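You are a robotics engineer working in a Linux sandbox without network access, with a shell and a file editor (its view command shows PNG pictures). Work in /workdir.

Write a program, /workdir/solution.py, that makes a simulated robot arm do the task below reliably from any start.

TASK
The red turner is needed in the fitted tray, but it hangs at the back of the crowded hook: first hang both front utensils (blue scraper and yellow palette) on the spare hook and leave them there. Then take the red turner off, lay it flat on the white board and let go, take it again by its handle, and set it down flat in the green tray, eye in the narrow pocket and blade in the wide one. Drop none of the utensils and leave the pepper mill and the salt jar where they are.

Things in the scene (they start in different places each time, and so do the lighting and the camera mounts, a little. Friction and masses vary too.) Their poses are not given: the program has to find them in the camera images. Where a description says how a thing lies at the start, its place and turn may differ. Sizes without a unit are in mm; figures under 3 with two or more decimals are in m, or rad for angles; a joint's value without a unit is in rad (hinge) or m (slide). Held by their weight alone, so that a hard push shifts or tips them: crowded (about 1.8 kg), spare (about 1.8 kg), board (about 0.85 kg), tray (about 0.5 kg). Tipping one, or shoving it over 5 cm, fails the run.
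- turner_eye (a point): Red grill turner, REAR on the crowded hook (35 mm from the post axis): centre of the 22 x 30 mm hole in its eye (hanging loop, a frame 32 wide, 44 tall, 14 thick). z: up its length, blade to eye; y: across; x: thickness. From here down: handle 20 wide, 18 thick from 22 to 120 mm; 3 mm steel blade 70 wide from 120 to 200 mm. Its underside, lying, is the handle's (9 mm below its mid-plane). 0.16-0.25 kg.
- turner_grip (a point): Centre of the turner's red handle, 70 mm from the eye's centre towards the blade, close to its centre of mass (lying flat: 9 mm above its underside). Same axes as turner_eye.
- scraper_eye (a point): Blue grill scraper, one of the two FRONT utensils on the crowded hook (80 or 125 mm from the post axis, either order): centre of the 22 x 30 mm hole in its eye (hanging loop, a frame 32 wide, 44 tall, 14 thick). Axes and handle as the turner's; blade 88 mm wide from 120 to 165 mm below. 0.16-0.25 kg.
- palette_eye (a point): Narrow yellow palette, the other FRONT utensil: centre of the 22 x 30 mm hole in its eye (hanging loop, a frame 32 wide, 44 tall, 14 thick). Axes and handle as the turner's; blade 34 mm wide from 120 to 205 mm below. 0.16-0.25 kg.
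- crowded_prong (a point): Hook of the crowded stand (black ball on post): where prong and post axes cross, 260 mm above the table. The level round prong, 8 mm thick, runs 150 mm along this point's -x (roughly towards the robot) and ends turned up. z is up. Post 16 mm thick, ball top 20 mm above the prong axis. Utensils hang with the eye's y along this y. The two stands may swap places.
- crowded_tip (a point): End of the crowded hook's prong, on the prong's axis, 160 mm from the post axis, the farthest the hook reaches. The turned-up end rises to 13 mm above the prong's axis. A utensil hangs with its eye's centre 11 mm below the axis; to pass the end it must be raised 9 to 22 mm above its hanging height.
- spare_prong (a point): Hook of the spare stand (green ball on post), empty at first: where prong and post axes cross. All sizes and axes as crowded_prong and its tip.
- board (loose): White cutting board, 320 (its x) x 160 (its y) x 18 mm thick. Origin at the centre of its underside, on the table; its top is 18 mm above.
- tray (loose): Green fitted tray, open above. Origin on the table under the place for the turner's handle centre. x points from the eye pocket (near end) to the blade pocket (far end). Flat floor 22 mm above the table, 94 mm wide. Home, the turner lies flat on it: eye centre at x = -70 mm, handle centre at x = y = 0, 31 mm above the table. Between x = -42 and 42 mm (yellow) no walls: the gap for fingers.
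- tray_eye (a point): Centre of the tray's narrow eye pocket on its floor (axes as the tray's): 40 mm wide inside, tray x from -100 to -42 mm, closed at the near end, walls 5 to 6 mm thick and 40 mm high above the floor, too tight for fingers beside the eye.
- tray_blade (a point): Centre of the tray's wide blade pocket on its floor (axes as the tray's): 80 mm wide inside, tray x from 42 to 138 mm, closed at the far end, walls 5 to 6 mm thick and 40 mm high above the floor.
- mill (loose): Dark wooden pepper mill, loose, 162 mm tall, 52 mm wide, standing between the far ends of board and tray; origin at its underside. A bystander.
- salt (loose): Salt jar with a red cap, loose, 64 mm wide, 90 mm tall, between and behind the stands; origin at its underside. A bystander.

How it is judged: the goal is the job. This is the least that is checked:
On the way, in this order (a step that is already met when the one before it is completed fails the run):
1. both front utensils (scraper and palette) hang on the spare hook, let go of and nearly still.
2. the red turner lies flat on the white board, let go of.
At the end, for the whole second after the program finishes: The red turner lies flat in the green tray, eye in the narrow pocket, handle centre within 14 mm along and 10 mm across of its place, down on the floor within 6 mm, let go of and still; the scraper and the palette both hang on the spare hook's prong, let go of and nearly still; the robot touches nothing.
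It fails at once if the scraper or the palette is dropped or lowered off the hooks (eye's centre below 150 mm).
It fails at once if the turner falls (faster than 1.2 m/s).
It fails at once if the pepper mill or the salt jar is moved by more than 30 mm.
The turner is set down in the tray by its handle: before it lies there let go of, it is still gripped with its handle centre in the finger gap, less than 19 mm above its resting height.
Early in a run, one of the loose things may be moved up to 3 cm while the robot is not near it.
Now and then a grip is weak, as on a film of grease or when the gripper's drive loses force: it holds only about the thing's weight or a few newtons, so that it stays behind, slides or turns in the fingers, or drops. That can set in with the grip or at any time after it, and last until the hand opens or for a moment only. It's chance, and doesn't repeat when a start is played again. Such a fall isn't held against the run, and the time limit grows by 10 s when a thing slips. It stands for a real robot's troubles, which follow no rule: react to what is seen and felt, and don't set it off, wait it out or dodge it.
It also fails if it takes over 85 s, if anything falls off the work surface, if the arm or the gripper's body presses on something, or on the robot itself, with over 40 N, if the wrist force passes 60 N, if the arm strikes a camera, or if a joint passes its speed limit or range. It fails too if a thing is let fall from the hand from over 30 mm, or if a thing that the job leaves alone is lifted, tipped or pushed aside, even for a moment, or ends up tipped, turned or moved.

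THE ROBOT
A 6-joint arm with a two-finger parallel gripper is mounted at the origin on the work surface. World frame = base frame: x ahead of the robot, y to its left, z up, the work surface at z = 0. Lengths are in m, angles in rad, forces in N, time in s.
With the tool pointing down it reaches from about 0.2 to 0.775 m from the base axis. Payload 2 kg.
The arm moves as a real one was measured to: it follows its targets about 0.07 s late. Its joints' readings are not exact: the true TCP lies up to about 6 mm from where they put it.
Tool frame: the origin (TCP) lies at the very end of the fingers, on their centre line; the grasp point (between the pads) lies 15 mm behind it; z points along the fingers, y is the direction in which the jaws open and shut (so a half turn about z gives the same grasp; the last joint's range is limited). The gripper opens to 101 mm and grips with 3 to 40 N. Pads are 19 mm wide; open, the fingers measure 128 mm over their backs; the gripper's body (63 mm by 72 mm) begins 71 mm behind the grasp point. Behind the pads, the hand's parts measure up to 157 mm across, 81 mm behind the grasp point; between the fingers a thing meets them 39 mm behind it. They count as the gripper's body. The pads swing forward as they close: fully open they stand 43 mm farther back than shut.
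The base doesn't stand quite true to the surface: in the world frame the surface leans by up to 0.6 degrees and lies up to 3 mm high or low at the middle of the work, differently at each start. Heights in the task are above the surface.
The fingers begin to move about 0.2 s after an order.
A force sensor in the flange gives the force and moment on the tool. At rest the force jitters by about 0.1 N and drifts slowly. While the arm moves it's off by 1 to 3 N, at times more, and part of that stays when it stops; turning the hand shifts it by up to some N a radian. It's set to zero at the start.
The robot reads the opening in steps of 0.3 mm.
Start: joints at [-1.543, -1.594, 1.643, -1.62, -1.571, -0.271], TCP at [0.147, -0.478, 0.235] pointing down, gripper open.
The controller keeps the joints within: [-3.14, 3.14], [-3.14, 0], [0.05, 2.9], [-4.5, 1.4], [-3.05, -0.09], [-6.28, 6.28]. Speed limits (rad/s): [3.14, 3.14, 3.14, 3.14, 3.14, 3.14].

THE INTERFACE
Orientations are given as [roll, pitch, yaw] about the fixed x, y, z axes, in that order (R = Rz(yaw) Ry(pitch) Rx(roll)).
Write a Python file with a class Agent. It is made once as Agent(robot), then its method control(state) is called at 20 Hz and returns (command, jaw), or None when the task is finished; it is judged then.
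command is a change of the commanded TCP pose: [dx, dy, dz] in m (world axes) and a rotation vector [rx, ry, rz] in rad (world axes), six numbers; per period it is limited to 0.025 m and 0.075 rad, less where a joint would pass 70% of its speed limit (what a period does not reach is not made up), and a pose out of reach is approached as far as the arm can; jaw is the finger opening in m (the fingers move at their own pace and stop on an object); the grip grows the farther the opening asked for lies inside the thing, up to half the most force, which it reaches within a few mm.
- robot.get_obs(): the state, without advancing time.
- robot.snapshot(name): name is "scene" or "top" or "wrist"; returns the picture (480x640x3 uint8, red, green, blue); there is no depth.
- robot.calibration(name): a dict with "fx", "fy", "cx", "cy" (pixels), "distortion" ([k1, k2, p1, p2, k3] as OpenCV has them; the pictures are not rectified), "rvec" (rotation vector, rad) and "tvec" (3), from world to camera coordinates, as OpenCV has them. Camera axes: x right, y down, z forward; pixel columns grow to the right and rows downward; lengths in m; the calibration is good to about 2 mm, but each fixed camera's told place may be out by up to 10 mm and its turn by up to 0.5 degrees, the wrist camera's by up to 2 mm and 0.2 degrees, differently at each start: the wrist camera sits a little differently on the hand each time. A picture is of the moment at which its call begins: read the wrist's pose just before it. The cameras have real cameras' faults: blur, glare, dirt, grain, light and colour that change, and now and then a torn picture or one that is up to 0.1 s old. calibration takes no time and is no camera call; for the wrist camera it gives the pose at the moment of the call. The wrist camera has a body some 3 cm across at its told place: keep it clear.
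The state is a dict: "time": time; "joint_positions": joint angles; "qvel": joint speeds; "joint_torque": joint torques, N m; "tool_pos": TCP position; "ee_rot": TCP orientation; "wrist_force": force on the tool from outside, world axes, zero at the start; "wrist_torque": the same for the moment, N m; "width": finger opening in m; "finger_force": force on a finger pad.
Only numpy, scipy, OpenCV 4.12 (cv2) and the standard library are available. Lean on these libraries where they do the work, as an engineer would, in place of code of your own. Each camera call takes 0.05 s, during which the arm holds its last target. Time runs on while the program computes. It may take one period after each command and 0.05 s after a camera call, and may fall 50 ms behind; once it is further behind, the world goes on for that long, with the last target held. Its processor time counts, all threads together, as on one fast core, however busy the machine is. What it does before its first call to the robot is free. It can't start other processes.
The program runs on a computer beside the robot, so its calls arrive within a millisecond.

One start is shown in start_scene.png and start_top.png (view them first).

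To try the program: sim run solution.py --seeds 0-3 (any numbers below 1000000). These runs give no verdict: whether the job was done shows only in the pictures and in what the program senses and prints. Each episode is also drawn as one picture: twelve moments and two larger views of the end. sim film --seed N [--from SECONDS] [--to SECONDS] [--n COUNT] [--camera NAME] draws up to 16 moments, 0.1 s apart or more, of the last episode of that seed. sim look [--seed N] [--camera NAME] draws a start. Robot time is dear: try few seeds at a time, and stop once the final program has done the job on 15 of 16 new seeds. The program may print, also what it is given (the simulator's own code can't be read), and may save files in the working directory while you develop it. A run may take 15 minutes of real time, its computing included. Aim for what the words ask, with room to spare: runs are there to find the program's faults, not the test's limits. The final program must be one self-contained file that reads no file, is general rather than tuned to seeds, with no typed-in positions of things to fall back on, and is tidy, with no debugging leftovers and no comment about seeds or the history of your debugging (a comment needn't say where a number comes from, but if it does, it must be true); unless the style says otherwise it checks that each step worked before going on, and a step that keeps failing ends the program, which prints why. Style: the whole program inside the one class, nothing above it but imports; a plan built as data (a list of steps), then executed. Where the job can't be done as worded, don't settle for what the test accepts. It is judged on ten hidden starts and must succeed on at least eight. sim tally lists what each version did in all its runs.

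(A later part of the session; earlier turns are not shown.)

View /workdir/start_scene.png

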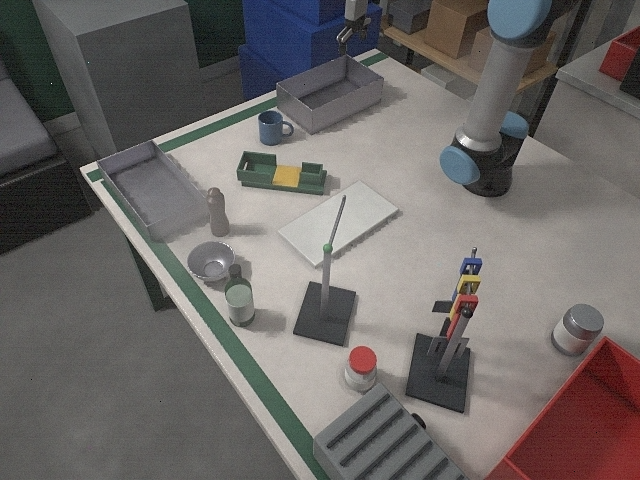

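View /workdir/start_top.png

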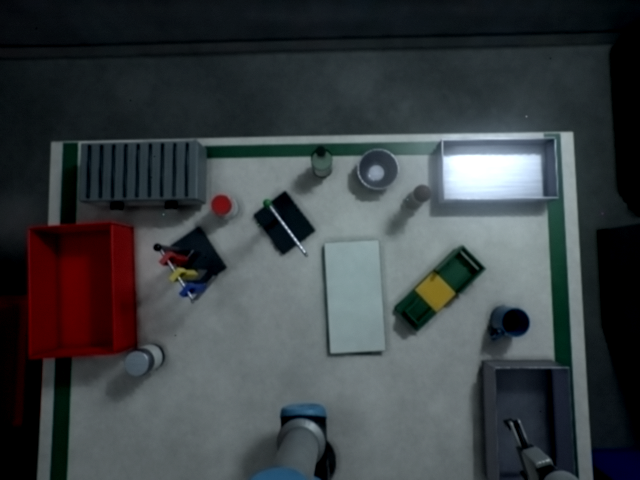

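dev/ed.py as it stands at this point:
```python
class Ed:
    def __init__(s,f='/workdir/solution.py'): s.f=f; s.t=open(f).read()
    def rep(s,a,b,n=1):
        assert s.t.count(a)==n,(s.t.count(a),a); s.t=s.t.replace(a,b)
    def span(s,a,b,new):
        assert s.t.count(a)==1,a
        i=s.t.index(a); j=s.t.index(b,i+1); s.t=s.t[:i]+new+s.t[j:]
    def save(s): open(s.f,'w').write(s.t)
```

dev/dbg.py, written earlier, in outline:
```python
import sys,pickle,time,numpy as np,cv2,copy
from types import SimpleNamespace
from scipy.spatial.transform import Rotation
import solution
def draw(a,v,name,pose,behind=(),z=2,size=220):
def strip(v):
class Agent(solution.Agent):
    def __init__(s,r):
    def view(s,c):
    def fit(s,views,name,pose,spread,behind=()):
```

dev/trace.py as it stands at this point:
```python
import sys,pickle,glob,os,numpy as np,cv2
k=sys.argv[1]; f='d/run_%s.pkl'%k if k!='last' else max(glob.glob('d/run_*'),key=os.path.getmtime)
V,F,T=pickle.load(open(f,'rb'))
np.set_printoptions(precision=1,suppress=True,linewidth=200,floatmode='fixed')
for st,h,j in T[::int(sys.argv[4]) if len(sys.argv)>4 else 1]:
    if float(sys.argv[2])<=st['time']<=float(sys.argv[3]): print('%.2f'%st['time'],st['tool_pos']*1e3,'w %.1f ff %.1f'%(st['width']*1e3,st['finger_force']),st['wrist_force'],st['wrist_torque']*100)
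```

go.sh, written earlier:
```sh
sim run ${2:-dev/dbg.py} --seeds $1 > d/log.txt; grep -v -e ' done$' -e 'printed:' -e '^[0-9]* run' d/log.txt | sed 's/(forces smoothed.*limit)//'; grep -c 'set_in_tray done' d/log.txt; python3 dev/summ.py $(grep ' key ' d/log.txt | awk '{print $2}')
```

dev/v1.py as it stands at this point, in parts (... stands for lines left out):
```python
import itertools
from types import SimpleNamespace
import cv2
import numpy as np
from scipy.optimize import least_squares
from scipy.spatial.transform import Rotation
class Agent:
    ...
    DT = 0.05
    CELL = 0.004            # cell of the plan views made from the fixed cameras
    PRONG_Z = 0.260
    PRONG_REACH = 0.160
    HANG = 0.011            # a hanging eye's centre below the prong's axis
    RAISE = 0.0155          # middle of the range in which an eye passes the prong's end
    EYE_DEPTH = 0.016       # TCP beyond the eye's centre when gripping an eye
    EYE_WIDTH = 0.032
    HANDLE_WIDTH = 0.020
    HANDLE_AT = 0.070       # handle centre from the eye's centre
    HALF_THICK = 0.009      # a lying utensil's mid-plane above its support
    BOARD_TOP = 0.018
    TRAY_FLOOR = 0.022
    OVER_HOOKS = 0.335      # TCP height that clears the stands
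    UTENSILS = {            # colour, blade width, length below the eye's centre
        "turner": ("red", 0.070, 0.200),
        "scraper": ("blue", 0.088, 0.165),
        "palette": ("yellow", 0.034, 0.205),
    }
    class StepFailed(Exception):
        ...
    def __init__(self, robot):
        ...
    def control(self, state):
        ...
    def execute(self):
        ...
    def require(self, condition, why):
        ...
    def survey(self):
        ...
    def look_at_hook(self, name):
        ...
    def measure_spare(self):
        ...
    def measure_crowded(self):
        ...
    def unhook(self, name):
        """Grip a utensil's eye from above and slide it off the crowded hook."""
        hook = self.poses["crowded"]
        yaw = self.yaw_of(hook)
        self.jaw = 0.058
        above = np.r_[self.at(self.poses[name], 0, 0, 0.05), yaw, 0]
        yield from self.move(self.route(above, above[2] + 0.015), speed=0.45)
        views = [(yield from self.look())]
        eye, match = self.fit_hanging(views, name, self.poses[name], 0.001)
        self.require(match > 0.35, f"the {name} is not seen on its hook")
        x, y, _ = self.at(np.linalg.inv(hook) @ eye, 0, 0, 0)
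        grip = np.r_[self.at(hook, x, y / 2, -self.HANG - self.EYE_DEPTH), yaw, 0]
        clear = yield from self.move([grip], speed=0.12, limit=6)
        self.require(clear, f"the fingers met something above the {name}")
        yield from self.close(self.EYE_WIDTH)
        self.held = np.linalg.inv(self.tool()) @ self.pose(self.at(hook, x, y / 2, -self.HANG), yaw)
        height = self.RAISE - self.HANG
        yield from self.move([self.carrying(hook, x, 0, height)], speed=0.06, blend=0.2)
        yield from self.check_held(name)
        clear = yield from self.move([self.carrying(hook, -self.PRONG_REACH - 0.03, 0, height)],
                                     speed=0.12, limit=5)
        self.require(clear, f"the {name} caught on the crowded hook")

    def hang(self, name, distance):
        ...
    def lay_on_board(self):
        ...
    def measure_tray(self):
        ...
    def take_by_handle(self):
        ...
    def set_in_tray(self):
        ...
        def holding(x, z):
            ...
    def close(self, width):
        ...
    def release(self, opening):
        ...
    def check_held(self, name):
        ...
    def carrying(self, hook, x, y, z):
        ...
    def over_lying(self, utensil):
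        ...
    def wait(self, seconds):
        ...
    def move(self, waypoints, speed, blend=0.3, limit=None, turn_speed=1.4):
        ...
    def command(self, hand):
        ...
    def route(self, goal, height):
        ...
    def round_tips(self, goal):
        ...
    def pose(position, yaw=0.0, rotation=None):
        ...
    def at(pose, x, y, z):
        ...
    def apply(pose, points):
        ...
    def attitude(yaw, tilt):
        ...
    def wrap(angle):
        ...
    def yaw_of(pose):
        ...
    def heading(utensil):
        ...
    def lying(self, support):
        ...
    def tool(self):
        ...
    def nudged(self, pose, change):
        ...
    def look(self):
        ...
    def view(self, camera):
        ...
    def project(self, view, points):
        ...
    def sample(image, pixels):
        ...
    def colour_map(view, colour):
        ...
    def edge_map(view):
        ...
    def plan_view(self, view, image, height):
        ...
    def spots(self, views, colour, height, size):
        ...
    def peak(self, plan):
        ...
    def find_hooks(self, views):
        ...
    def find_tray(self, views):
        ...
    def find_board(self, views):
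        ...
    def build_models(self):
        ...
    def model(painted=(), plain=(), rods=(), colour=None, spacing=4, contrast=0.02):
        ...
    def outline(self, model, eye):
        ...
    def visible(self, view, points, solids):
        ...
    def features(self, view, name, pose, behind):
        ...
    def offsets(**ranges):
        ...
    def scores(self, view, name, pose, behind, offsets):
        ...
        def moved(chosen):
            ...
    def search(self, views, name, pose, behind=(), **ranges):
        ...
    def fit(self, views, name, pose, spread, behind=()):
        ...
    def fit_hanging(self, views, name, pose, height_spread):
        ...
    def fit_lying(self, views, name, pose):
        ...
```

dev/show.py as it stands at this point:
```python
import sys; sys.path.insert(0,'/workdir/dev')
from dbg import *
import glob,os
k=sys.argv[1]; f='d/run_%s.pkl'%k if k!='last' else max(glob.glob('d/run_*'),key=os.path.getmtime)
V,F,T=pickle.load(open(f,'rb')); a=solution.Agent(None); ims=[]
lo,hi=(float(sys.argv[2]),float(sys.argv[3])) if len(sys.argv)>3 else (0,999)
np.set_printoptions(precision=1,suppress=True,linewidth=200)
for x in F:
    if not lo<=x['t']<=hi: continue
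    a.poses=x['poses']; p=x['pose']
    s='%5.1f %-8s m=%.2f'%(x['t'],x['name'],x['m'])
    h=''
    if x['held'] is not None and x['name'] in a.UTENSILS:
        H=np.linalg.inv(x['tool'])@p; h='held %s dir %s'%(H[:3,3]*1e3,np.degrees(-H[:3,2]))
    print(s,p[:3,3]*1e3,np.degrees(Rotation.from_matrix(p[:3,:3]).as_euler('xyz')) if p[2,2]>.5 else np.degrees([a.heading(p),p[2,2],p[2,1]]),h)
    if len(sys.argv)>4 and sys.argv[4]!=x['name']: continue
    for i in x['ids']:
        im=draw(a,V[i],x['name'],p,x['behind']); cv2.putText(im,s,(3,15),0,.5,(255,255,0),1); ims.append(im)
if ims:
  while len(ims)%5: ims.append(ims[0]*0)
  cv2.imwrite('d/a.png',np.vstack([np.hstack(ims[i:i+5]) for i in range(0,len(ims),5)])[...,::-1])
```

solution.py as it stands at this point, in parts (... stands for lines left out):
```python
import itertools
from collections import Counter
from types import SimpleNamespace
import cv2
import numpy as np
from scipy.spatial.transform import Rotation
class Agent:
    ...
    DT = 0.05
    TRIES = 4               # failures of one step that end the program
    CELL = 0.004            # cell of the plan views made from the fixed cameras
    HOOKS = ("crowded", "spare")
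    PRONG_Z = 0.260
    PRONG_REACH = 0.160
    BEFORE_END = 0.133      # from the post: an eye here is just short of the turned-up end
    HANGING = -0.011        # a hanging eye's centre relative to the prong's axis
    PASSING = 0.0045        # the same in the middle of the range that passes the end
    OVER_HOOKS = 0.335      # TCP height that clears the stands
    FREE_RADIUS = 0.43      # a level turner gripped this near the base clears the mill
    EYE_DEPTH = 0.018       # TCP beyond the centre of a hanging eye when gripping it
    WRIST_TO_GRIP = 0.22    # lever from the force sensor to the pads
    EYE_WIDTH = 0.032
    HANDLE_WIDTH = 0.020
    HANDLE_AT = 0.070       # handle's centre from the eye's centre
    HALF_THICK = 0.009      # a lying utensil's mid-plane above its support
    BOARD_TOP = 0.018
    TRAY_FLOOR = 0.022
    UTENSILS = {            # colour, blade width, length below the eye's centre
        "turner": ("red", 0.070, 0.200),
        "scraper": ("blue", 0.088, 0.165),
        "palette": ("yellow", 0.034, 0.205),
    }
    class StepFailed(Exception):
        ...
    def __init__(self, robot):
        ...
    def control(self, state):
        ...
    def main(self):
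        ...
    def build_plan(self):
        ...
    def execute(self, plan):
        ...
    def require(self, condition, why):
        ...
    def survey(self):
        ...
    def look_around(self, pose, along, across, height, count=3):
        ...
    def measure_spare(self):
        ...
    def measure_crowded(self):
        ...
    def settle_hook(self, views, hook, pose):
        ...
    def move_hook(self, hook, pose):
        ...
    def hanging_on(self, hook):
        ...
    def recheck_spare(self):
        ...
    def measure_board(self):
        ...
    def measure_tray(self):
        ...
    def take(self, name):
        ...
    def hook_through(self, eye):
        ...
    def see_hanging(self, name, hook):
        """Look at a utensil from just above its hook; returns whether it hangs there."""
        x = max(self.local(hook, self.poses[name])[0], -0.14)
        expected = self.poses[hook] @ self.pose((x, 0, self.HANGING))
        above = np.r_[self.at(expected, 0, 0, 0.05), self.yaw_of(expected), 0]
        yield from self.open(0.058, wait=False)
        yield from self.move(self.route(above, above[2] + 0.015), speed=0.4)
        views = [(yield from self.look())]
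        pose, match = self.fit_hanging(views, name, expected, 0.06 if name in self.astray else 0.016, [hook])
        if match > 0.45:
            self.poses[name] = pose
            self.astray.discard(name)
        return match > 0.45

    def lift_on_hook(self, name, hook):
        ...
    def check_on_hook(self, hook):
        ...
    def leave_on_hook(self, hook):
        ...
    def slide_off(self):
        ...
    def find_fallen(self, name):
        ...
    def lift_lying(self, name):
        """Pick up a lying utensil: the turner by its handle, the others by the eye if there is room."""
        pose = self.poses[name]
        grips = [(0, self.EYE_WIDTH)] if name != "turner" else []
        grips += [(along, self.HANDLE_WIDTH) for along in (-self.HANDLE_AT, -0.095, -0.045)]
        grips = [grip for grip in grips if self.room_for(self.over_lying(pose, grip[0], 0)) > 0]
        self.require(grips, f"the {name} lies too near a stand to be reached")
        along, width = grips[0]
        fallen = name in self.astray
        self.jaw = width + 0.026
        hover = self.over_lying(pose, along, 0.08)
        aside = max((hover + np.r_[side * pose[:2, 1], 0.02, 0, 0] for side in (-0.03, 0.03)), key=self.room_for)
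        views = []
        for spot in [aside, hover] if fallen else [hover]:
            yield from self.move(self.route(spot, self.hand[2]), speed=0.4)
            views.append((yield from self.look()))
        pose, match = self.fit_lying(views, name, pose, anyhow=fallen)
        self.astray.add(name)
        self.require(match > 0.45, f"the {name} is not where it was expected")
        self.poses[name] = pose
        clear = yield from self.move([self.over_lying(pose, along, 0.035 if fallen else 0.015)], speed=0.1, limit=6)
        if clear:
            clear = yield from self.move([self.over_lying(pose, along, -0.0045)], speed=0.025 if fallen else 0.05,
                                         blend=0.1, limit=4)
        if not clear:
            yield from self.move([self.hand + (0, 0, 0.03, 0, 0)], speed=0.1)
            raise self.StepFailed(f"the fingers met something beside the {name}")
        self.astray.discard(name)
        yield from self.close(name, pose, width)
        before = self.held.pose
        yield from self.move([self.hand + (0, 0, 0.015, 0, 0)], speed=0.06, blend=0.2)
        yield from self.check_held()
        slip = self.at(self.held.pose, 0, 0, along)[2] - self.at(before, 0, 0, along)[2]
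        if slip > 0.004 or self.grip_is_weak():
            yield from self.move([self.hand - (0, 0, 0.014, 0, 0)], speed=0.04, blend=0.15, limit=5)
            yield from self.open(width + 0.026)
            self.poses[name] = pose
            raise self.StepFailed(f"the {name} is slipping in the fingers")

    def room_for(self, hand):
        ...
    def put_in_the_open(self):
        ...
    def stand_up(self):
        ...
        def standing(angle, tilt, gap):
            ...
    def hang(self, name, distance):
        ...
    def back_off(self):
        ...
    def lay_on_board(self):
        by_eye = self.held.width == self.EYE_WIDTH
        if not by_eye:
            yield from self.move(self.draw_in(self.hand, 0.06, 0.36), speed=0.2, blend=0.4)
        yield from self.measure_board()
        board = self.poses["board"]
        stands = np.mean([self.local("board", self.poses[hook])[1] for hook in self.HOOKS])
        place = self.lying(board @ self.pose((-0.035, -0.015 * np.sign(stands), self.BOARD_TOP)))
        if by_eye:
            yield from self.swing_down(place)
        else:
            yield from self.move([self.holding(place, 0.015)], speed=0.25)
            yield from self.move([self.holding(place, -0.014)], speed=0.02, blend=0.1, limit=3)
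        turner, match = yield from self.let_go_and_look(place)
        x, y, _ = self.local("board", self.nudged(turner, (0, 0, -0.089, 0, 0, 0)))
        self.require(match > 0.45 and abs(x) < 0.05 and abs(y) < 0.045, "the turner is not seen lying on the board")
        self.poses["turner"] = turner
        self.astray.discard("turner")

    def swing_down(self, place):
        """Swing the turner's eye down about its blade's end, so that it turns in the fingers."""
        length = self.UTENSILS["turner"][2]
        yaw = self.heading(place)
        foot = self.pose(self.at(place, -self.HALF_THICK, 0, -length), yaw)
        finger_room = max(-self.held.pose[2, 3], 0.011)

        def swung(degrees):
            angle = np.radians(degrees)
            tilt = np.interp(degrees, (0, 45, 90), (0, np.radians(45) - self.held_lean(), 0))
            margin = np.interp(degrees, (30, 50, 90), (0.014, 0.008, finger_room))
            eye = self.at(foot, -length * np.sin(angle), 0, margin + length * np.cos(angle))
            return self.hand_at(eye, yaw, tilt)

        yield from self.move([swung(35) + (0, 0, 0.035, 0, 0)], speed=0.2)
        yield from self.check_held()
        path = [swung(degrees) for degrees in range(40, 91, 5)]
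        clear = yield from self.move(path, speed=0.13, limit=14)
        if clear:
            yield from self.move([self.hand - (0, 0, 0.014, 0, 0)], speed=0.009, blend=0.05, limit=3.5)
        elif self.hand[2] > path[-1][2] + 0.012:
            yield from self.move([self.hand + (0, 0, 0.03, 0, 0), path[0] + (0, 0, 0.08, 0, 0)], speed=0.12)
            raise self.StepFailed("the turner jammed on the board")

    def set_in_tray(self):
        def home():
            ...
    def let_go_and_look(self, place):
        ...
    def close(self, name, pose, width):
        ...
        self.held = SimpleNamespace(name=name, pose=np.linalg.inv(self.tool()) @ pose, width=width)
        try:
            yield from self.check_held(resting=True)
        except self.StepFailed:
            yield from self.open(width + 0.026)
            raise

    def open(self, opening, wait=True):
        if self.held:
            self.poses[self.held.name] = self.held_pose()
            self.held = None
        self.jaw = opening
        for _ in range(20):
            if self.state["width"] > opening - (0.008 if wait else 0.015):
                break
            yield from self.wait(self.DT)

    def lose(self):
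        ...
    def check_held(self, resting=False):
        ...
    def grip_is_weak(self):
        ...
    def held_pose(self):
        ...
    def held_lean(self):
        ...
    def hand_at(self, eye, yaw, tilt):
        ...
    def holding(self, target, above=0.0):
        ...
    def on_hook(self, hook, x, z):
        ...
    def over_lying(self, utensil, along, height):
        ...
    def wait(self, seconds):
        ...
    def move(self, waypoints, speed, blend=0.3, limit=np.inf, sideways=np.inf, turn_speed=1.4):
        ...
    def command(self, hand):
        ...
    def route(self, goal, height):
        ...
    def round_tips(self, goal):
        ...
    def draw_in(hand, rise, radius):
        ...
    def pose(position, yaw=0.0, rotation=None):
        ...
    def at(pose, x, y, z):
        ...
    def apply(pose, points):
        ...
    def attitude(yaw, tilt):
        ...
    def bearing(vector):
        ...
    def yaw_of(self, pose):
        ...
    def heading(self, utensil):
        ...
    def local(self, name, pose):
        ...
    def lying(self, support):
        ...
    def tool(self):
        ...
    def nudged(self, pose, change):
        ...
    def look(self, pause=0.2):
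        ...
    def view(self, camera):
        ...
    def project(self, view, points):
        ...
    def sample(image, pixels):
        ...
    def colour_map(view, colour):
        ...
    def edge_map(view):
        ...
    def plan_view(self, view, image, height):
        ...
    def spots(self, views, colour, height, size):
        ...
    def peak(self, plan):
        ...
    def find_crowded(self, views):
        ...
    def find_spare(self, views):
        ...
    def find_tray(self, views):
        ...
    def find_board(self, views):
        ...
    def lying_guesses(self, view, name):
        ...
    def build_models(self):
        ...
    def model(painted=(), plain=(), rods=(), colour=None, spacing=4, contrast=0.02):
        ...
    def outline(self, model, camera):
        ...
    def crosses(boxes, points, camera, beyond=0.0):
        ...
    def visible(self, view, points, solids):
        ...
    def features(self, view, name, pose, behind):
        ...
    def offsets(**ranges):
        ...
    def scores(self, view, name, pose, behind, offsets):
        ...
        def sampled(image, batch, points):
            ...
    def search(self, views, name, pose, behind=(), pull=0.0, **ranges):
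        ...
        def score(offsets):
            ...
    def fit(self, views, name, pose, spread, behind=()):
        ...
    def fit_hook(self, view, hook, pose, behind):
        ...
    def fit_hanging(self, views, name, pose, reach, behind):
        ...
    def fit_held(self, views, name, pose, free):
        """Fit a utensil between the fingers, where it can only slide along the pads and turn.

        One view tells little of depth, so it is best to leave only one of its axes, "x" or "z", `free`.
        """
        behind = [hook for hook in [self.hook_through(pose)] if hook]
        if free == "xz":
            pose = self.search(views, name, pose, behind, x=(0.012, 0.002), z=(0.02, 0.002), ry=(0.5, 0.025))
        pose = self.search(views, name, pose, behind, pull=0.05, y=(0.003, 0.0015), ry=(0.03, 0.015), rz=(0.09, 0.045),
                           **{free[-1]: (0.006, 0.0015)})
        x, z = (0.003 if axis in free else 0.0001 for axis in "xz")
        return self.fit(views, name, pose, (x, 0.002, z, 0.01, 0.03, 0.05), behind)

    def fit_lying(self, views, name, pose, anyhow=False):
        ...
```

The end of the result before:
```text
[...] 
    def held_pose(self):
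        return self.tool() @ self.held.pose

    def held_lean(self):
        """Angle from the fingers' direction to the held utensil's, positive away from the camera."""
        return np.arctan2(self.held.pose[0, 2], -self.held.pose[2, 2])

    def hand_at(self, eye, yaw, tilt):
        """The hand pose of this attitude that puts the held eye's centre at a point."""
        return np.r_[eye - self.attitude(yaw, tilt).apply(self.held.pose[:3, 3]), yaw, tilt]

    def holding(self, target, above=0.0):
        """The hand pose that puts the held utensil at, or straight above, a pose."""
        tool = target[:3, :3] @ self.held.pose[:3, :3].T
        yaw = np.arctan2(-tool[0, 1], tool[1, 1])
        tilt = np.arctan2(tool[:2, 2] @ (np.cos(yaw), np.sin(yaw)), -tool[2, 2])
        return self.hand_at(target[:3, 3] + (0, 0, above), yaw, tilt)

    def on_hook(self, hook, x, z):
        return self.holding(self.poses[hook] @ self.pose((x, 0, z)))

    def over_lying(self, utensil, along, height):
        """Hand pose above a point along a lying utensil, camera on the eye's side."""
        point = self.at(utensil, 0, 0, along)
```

```bash
cd /workdir; python3 - <<'E'
import sys; sys.path.insert(0,'dev')
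from ed import Ed
e=Ed()
e.span('''        finger_room = max(-self.held''','''        if clear:
            yield from self.move([self.hand - (0, 0, 0.014''','''
        def swung(degrees, margin):
            angle, tilt = np.radians([degrees, np.interp(degrees, (35, 45, 90), (35, 42, 0))])
            eye = self.at(foot, -length * np.sin(angle), 0, margin + length * np.cos(angle))
            return self.hand_at(eye, yaw, tilt)

        ready = swung(35, 0.055)
        yield from self.move([ready], speed=0.2)
        yield from self.check_held()
        # A turner that droops must touch down at once, so that it is dragged and not pushed end-on.
        start = np.clip(np.degrees(self.hand[4] + self.held_lean()), 0, 40)
        margins = (np.interp(start, (15, 30), (0, 0.012)), 0.007, max(-self.held.pose[2, 3], 0.011))
        path = [swung(degrees, np.interp(degrees, (start, 50, 90), margins)) for degrees in np.linspace(start, 90, 14)]
        clear = yield from self.move([swung(start, 0.025), *path], speed=0.13, limit=14)
''')
e.rep('[self.hand + (0, 0, 0.03, 0, 0), path[0] + (0, 0, 0.08, 0, 0)]','[self.hand + (0, 0, 0.03, 0, 0), ready + (0, 0, 0.02, 0, 0)]')
e.rep('''        place = self.lying(board @ self.pose((-0.035, -0.015 * np.sign(stands), self.BOARD_TOP)))
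''','''        # Away from the stands, and on a near board farther out, where the arm is less folded.
        along = np.interp(np.linalg.norm(board[:2, 3]), (0.48, 0.53), (0.0, -0.035))
        place = self.lying(board @ self.pose((along, -0.015 * np.sign(stands), self.BOARD_TOP)))
''')
e.rep('        yield from self.open(0.058, wait=False)\n','        self.jaw = 0.058\n')
e.rep('def open(self, opening, wait=True):','def open(self, opening):')
e.rep('(0.008 if wait else 0.015)','0.008')
e.save()
E
cat > dev/light.py <<'E'
import sys; sys.path.insert(0,'/workdir/dev')
import dbg, numpy as np
class Agent(dbg.Agent):
    """Development only: grips the turner lightly while it is tilted over the board."""
    def control(s,st):
        out=super().control(st)
        if out is None: return None
        if s.held and s.held.name=='turner' and s.held.width>.03 and (s.hand[4]>.1 or hasattr(s,'on')):
            s.on=1
            return out[0],0.0319
        return out
E
bash dev/go.sh 6 dev/light.py; python3 dev/trace.py 63549 43.5 50 3;  python3 dev/show.py 63549 43 52 x
```

```text
seed 6: ran (64.56 s, 1.01 s of it while the program computed)
  peaks : {'wrist_N': 15.09, 'joint_speed': 0.54}
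    key 63549
      5.0 s  measure_spare failed: the views of the spare hook differ
    the turner lies -0.9 mm along and -0.3 mm across from its place
seed 6 drawn, picture: /workdir/pics/film_42_6.png
1
63549 sp83(z263) sp72 sp82(z262) sp89 sp93 sp75 cr69(z260) cr67 cr74 cr68 sc68 sc66[-18] sc60[-18] sc59[-18] sc81[-18] sp82 sc82[-18] sc84[-18] sp86 sc82 pa79 pa78[-18] pa79[-18] pa70[-18] pa82[-18] sp81 pa86[-18] pa86[-18] sp76 pa80 tu84(z249) tu74[-18] tu77[-18] tu67[-17] tu69[-18] bo67 tu32[-11] tu45[-20] tu88(z28) tr64(z1) tu80(z28) tu81[-4] tu83[-5] tu76[-3] tr68 tu79(z30) END [-0.9 -0.3 29.1] 0.0
43.57 [ 337.9 -123.4  269.9] w 31.6 ff 20.1 [ 2.3 -7.4 -2.4] [-26.4   0.3 -22.6]
43.72 [ 337.8 -123.4  269.8] w 31.6 ff 20.1 [ 2.1 -7.5 -2.4] [-21.0  -4.6 -21.7]
44.02 [ 340.6 -123.3  269.0] w 31.6 ff 20.1 [ 1.2 -8.9 -1.2] [-27.5  21.8 -23.1]
44.17 [ 360.2 -122.8  263.0] w 31.6 ff 20.1 [ 1.8 -8.3 -1.1] [-19.2  28.1 -22.6]
44.32 [ 388.3 -122.1  254.1] w 31.6 ff 20.1 [ 1.2 -8.3 -1.9] [-21.5  49.5 -23.3]
44.47 [ 417.0 -121.4  245.2] w 31.9 ff 2.0 [ 2.6 -7.0 -0.2] [-37.6  59.8 -36.2]
44.62 [ 445.7 -120.8  236.2] w 31.9 ff 1.6 [ 2.8 -7.2  0.2] [-16.8  90.9 -29.7]
44.77 [ 473.1 -120.1  227.5] w 31.9 ff 1.7 [ 2.9 -7.9 -0.9] [ -8.6 127.7 -26.5]
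44.92 [ 487.1 -119.5  222.6] w 31.9 ff 1.6 [ 2.3 -8.3 -0.6] [-17.3 126.0 -35.8]
45.07 [ 488.6 -119.6  222.7] w 31.9 ff 1.6 [ 2.5 -8.0  0.8] [-13.5 128.7 -32.9]
45.37 [ 489.1 -119.6  222.8] w 31.9 ff 1.6 [ 1.6 -8.0  0.8] [-11.7 136.4 -31.5]
45.52 [ 497.8 -118.9  222.9] w 31.9 ff 1.6 [ 1.2 -7.6  0.6] [-13.7 142.5 -28.3]
45.67 [ 516.3 -117.2  222.6] w 31.9 ff 1.5 [ 2.0 -6.9  0.9] [-10.7 127.8 -28.9]
45.82 [ 535.2 -115.5  221.9] w 31.9 ff 1.5 [ 1.8 -7.8  1.8] [-11.9 116.9 -33.0]
45.97 [ 545.3 -114.5  212.9] w 31.9 ff 1.5 [ 3.3 -7.5  0.7] [-13.1 110.3 -35.8]
46.12 [ 539.1 -115.0  199.8] w 31.9 ff 1.7 [ 2.5 -6.7  6.4] [ 24.4  17.3 -16.3]
46.27 [ 522.6 -116.6  191.6] w 31.9 ff 2.5 [ 2.9 -7.6  8.0] [ 37.6  10.8 -12.6]
46.42 [ 505.6 -118.2  182.7] w 31.9 ff 2.8 [ 1.7 -6.6  8.9] [37.5 14.3 -8.4]
46.57 [ 489.1 -119.7  171.8] w 31.9 ff 1.2 [ 1.0 -8.4  5.5] [ -2.9  82.7 -31.7]
46.72 [ 473.7 -121.0  158.8] w 31.9 ff 1.1 [ 0.7 -7.2  3.8] [ -6.7 103.0 -32.6]
46.87 [ 460.4 -122.3  144.7] w 31.9 ff 1.1 [ 2.9 -8.3  2.8] [ -9.8 101.8 -34.1]
47.02 [ 448.5 -123.4  129.7] w 31.9 ff 0.2 [ 2.4 -8.8  2.1] [-12.5  99.4 -35.4]
47.17 [ 437.5 -124.3  113.5] w 31.9 ff 0.0 [ 1.5 -8.0  1.6] [-13.6  92.7 -31.0]
47.32 [ 427.9 -125.1   96.6] w 31.9 ff 1.7 [ 1.6 -8.1  0.9] [-15.3  77.1 -28.8]
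47.47 [ 419.7 -125.8   78.9] w 31.9 ff 1.7 [ 2.4 -7.1  0.3] [-16.7  61.7 -28.0]
47.62 [ 413.1 -126.4   60.6] w 31.9 ff 1.8 [ 2.0 -8.3  0.9] [-17.7  42.4 -26.0]
47.77 [ 408.2 -126.8   41.8] w 31.9 ff 1.9 [ 2.1 -8.2 -0.3] [-20.8  26.7 -26.4]
47.92 [ 405.2 -127.0   24.8] w 31.9 ff 1.9 [ 2.1 -8.0 -0.3] [-22.8   0.2 -24.3]
48.07 [ 404.4 -127.1   18.9] w 31.9 ff 1.9 [ 2.1 -7.4 -0.8] [-20.2  -1.9 -20.6]
48.22 [ 404.3 -127.1   17.7] w 31.9 ff 1.9 [ 1.4 -7.3 -0.2] [-17.7   2.5 -20.4]
48.37 [ 404.3 -127.2   16.4] w 31.9 ff 1.9 [ 1.2 -7.0 -0.7] [-18.3   2.0 -17.7]
48.52 [ 404.3 -127.2   15.1] w 31.9 ff 6.9 [-3.0 -4.8 12.3] [ 70.1 142.4  -8.9]
48.67 [ 404.3 -127.2   15.2] w 31.9 ff 3.2 [-0.7 -6.0  4.7] [ 18.3  60.5 -11.8]
48.82 [ 404.4 -127.2   15.1] w 37.0 ff 0.0 [ 1.5 -6.7  0.8] [-18.3  -3.5 -18.8]
48.97 [ 404.4 -127.2   15.1] w 56.1 ff 0.0 [ 1.5 -6.7  1.0] [-18.3  -5.1 -18.0]
49.12 [ 404.1 -127.0   18.3] w 58.1 ff 0.0 [ 1.5 -7.7 -1.8] [-21.4  -0.7 -19.9]
49.27 [ 406.3 -126.9   42.7] w 58.1 ff 0.0 [ 1.1 -6.7 -0.5] [-25.5  12.1 -21.7]
49.42 [ 424.2 -125.3   72.4] w 58.1 ff 0.0 [ 1.0 -8.0 -0.2] [-26.5   4.1 -21.4]
49.57 [ 450.0 -122.5   96.4] w 58.1 ff 0.0 [ 2.8 -9.1  0.5] [-25.1 -17.0 -22.7]
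49.72 [ 462.4 -121.1  107.5] w 58.1 ff 0.0 [ 2.0 -8.1  0.0] [-25.5 -12.8 -21.7]
49.87 [ 463.0 -120.9  108.1] w 58.1 ff 0.0 [ 1.5 -7.5 -0.4] [-23.2  -0.8 -19.6]
 43.7 turner   m=0.69 [ 337.6 -122.3  288. ] [0.2 0.4 4.6] held [  0.2   1.1 -18.1] dir [ 0.4  0.2 57.3]
 43.7 board    m=0.68 [ 461.6 -106.     1.1] [0.  0.  5.1] 
 45.1 turner   m=0.33 [ 481.9 -119.9  232. ] [ -0.5 -32.3   5. ] held [  0.2   0.3 -11.4] dir [ 2.6 -0.6 57.2]
 45.1 turner   m=0.45 [ 468.  -120.4  232.8] [ -0.2 -19.5   4.6] held [ 11.1   1.1 -20. ] dir [15.3 -0.4 55.2]
 49.9 turner   m=0.88 [ 415.1 -126.8   27.7] [ 5.2 -0.   0. ]
```

```bash
cd /workdir; python3 - <<'E'
import sys; sys.path.insert(0,'dev')
from ed import Ed
e=Ed()
e.rep('''            pose = self.search(views, name, pose, behind, x=(0.012, 0.002), z=(0.02, 0.002), ry=(0.5, 0.025))
''','''            pose = self.search(views, name, pose, behind, x=(0.012, 0.002), z=(0.02, 0.002), ry=(0.5, 0.025))
            pose = self.search(views, name, pose, behind, x=(0.016, 0.002), z=(0.016, 0.002), ry=(0.25, 0.025))
''')
e.save()
E
cat > dev/final.sh <<'E'
sim run solution.py --seeds $1 > d/log_$1.txt; grep -v -e ' done$' -e 'printed:' -e '^[0-9]* run' d/log_$1.txt | sed 's/(forces smoothed.*limit)//'
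python3 - $(grep -o '/workdir/pics/.*png' d/log_$1.txt) <<'P'
import sys,cv2,numpy as np
ims=[]
for f in sys.argv[1:]:
    im=cv2.imread(f); ims.append(np.hstack([im[675:1125,150:500],im[675:1125,600:1200],cv2.resize(im[450:675,300:600],(600,450))]))
cv2.imwrite('d/a.png',np.vstack(ims))
P
E
bash dev/final.sh 100-103; sim tally | tail -2
```

View /workdir/d/a.png

```text
seed 100: ran (60.09 s, 0.69 s of it while the program computed)
  peaks : {'wrist_N': 14.87, 'joint_speed': 0.52}
    the turner lies -0.9 mm along and 0.2 mm across from its place
seed 101: ran (62.01 s, 0.71 s of it while the program computed)
  peaks : {'wrist_N': 17.08, 'joint_speed': 0.61}
    the turner lies -0.7 mm along and 0.3 mm across from its place
seed 102: ran (61.88 s, 0.78 s of it while the program computed)
  peaks : {'wrist_N': 15.97, 'joint_speed': 0.52}
    the turner lies -0.4 mm along and 0.3 mm across from its place
seed 103: ran (61.11 s, 0.81 s of it while the program computed)
  peaks : {'wrist_N': 14.57, 'joint_speed': 0.57}
    the turner lies -0.5 mm along and -0.3 mm across from its place
seed 100 drawn, picture: /workdir/pics/film_46_100.png
seed 101 drawn, picture: /workdir/pics/film_46_101.png
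seed 102 drawn, picture: /workdir/pics/film_46_102.png
seed 103 drawn, picture: /workdir/pics/film_46_103.png
version 10, dev/light.py: 1 runs, on seeds 6; peak wrist force 15 N, highest fall 2 mm, largest shift of a thing to be left alone 0 mm
version 11, solution.py as it stands: 4 runs, on seeds 100-103; peak wrist force 17 N, highest fall 5 mm, largest shift of a thing to be left alone 0 mm
```

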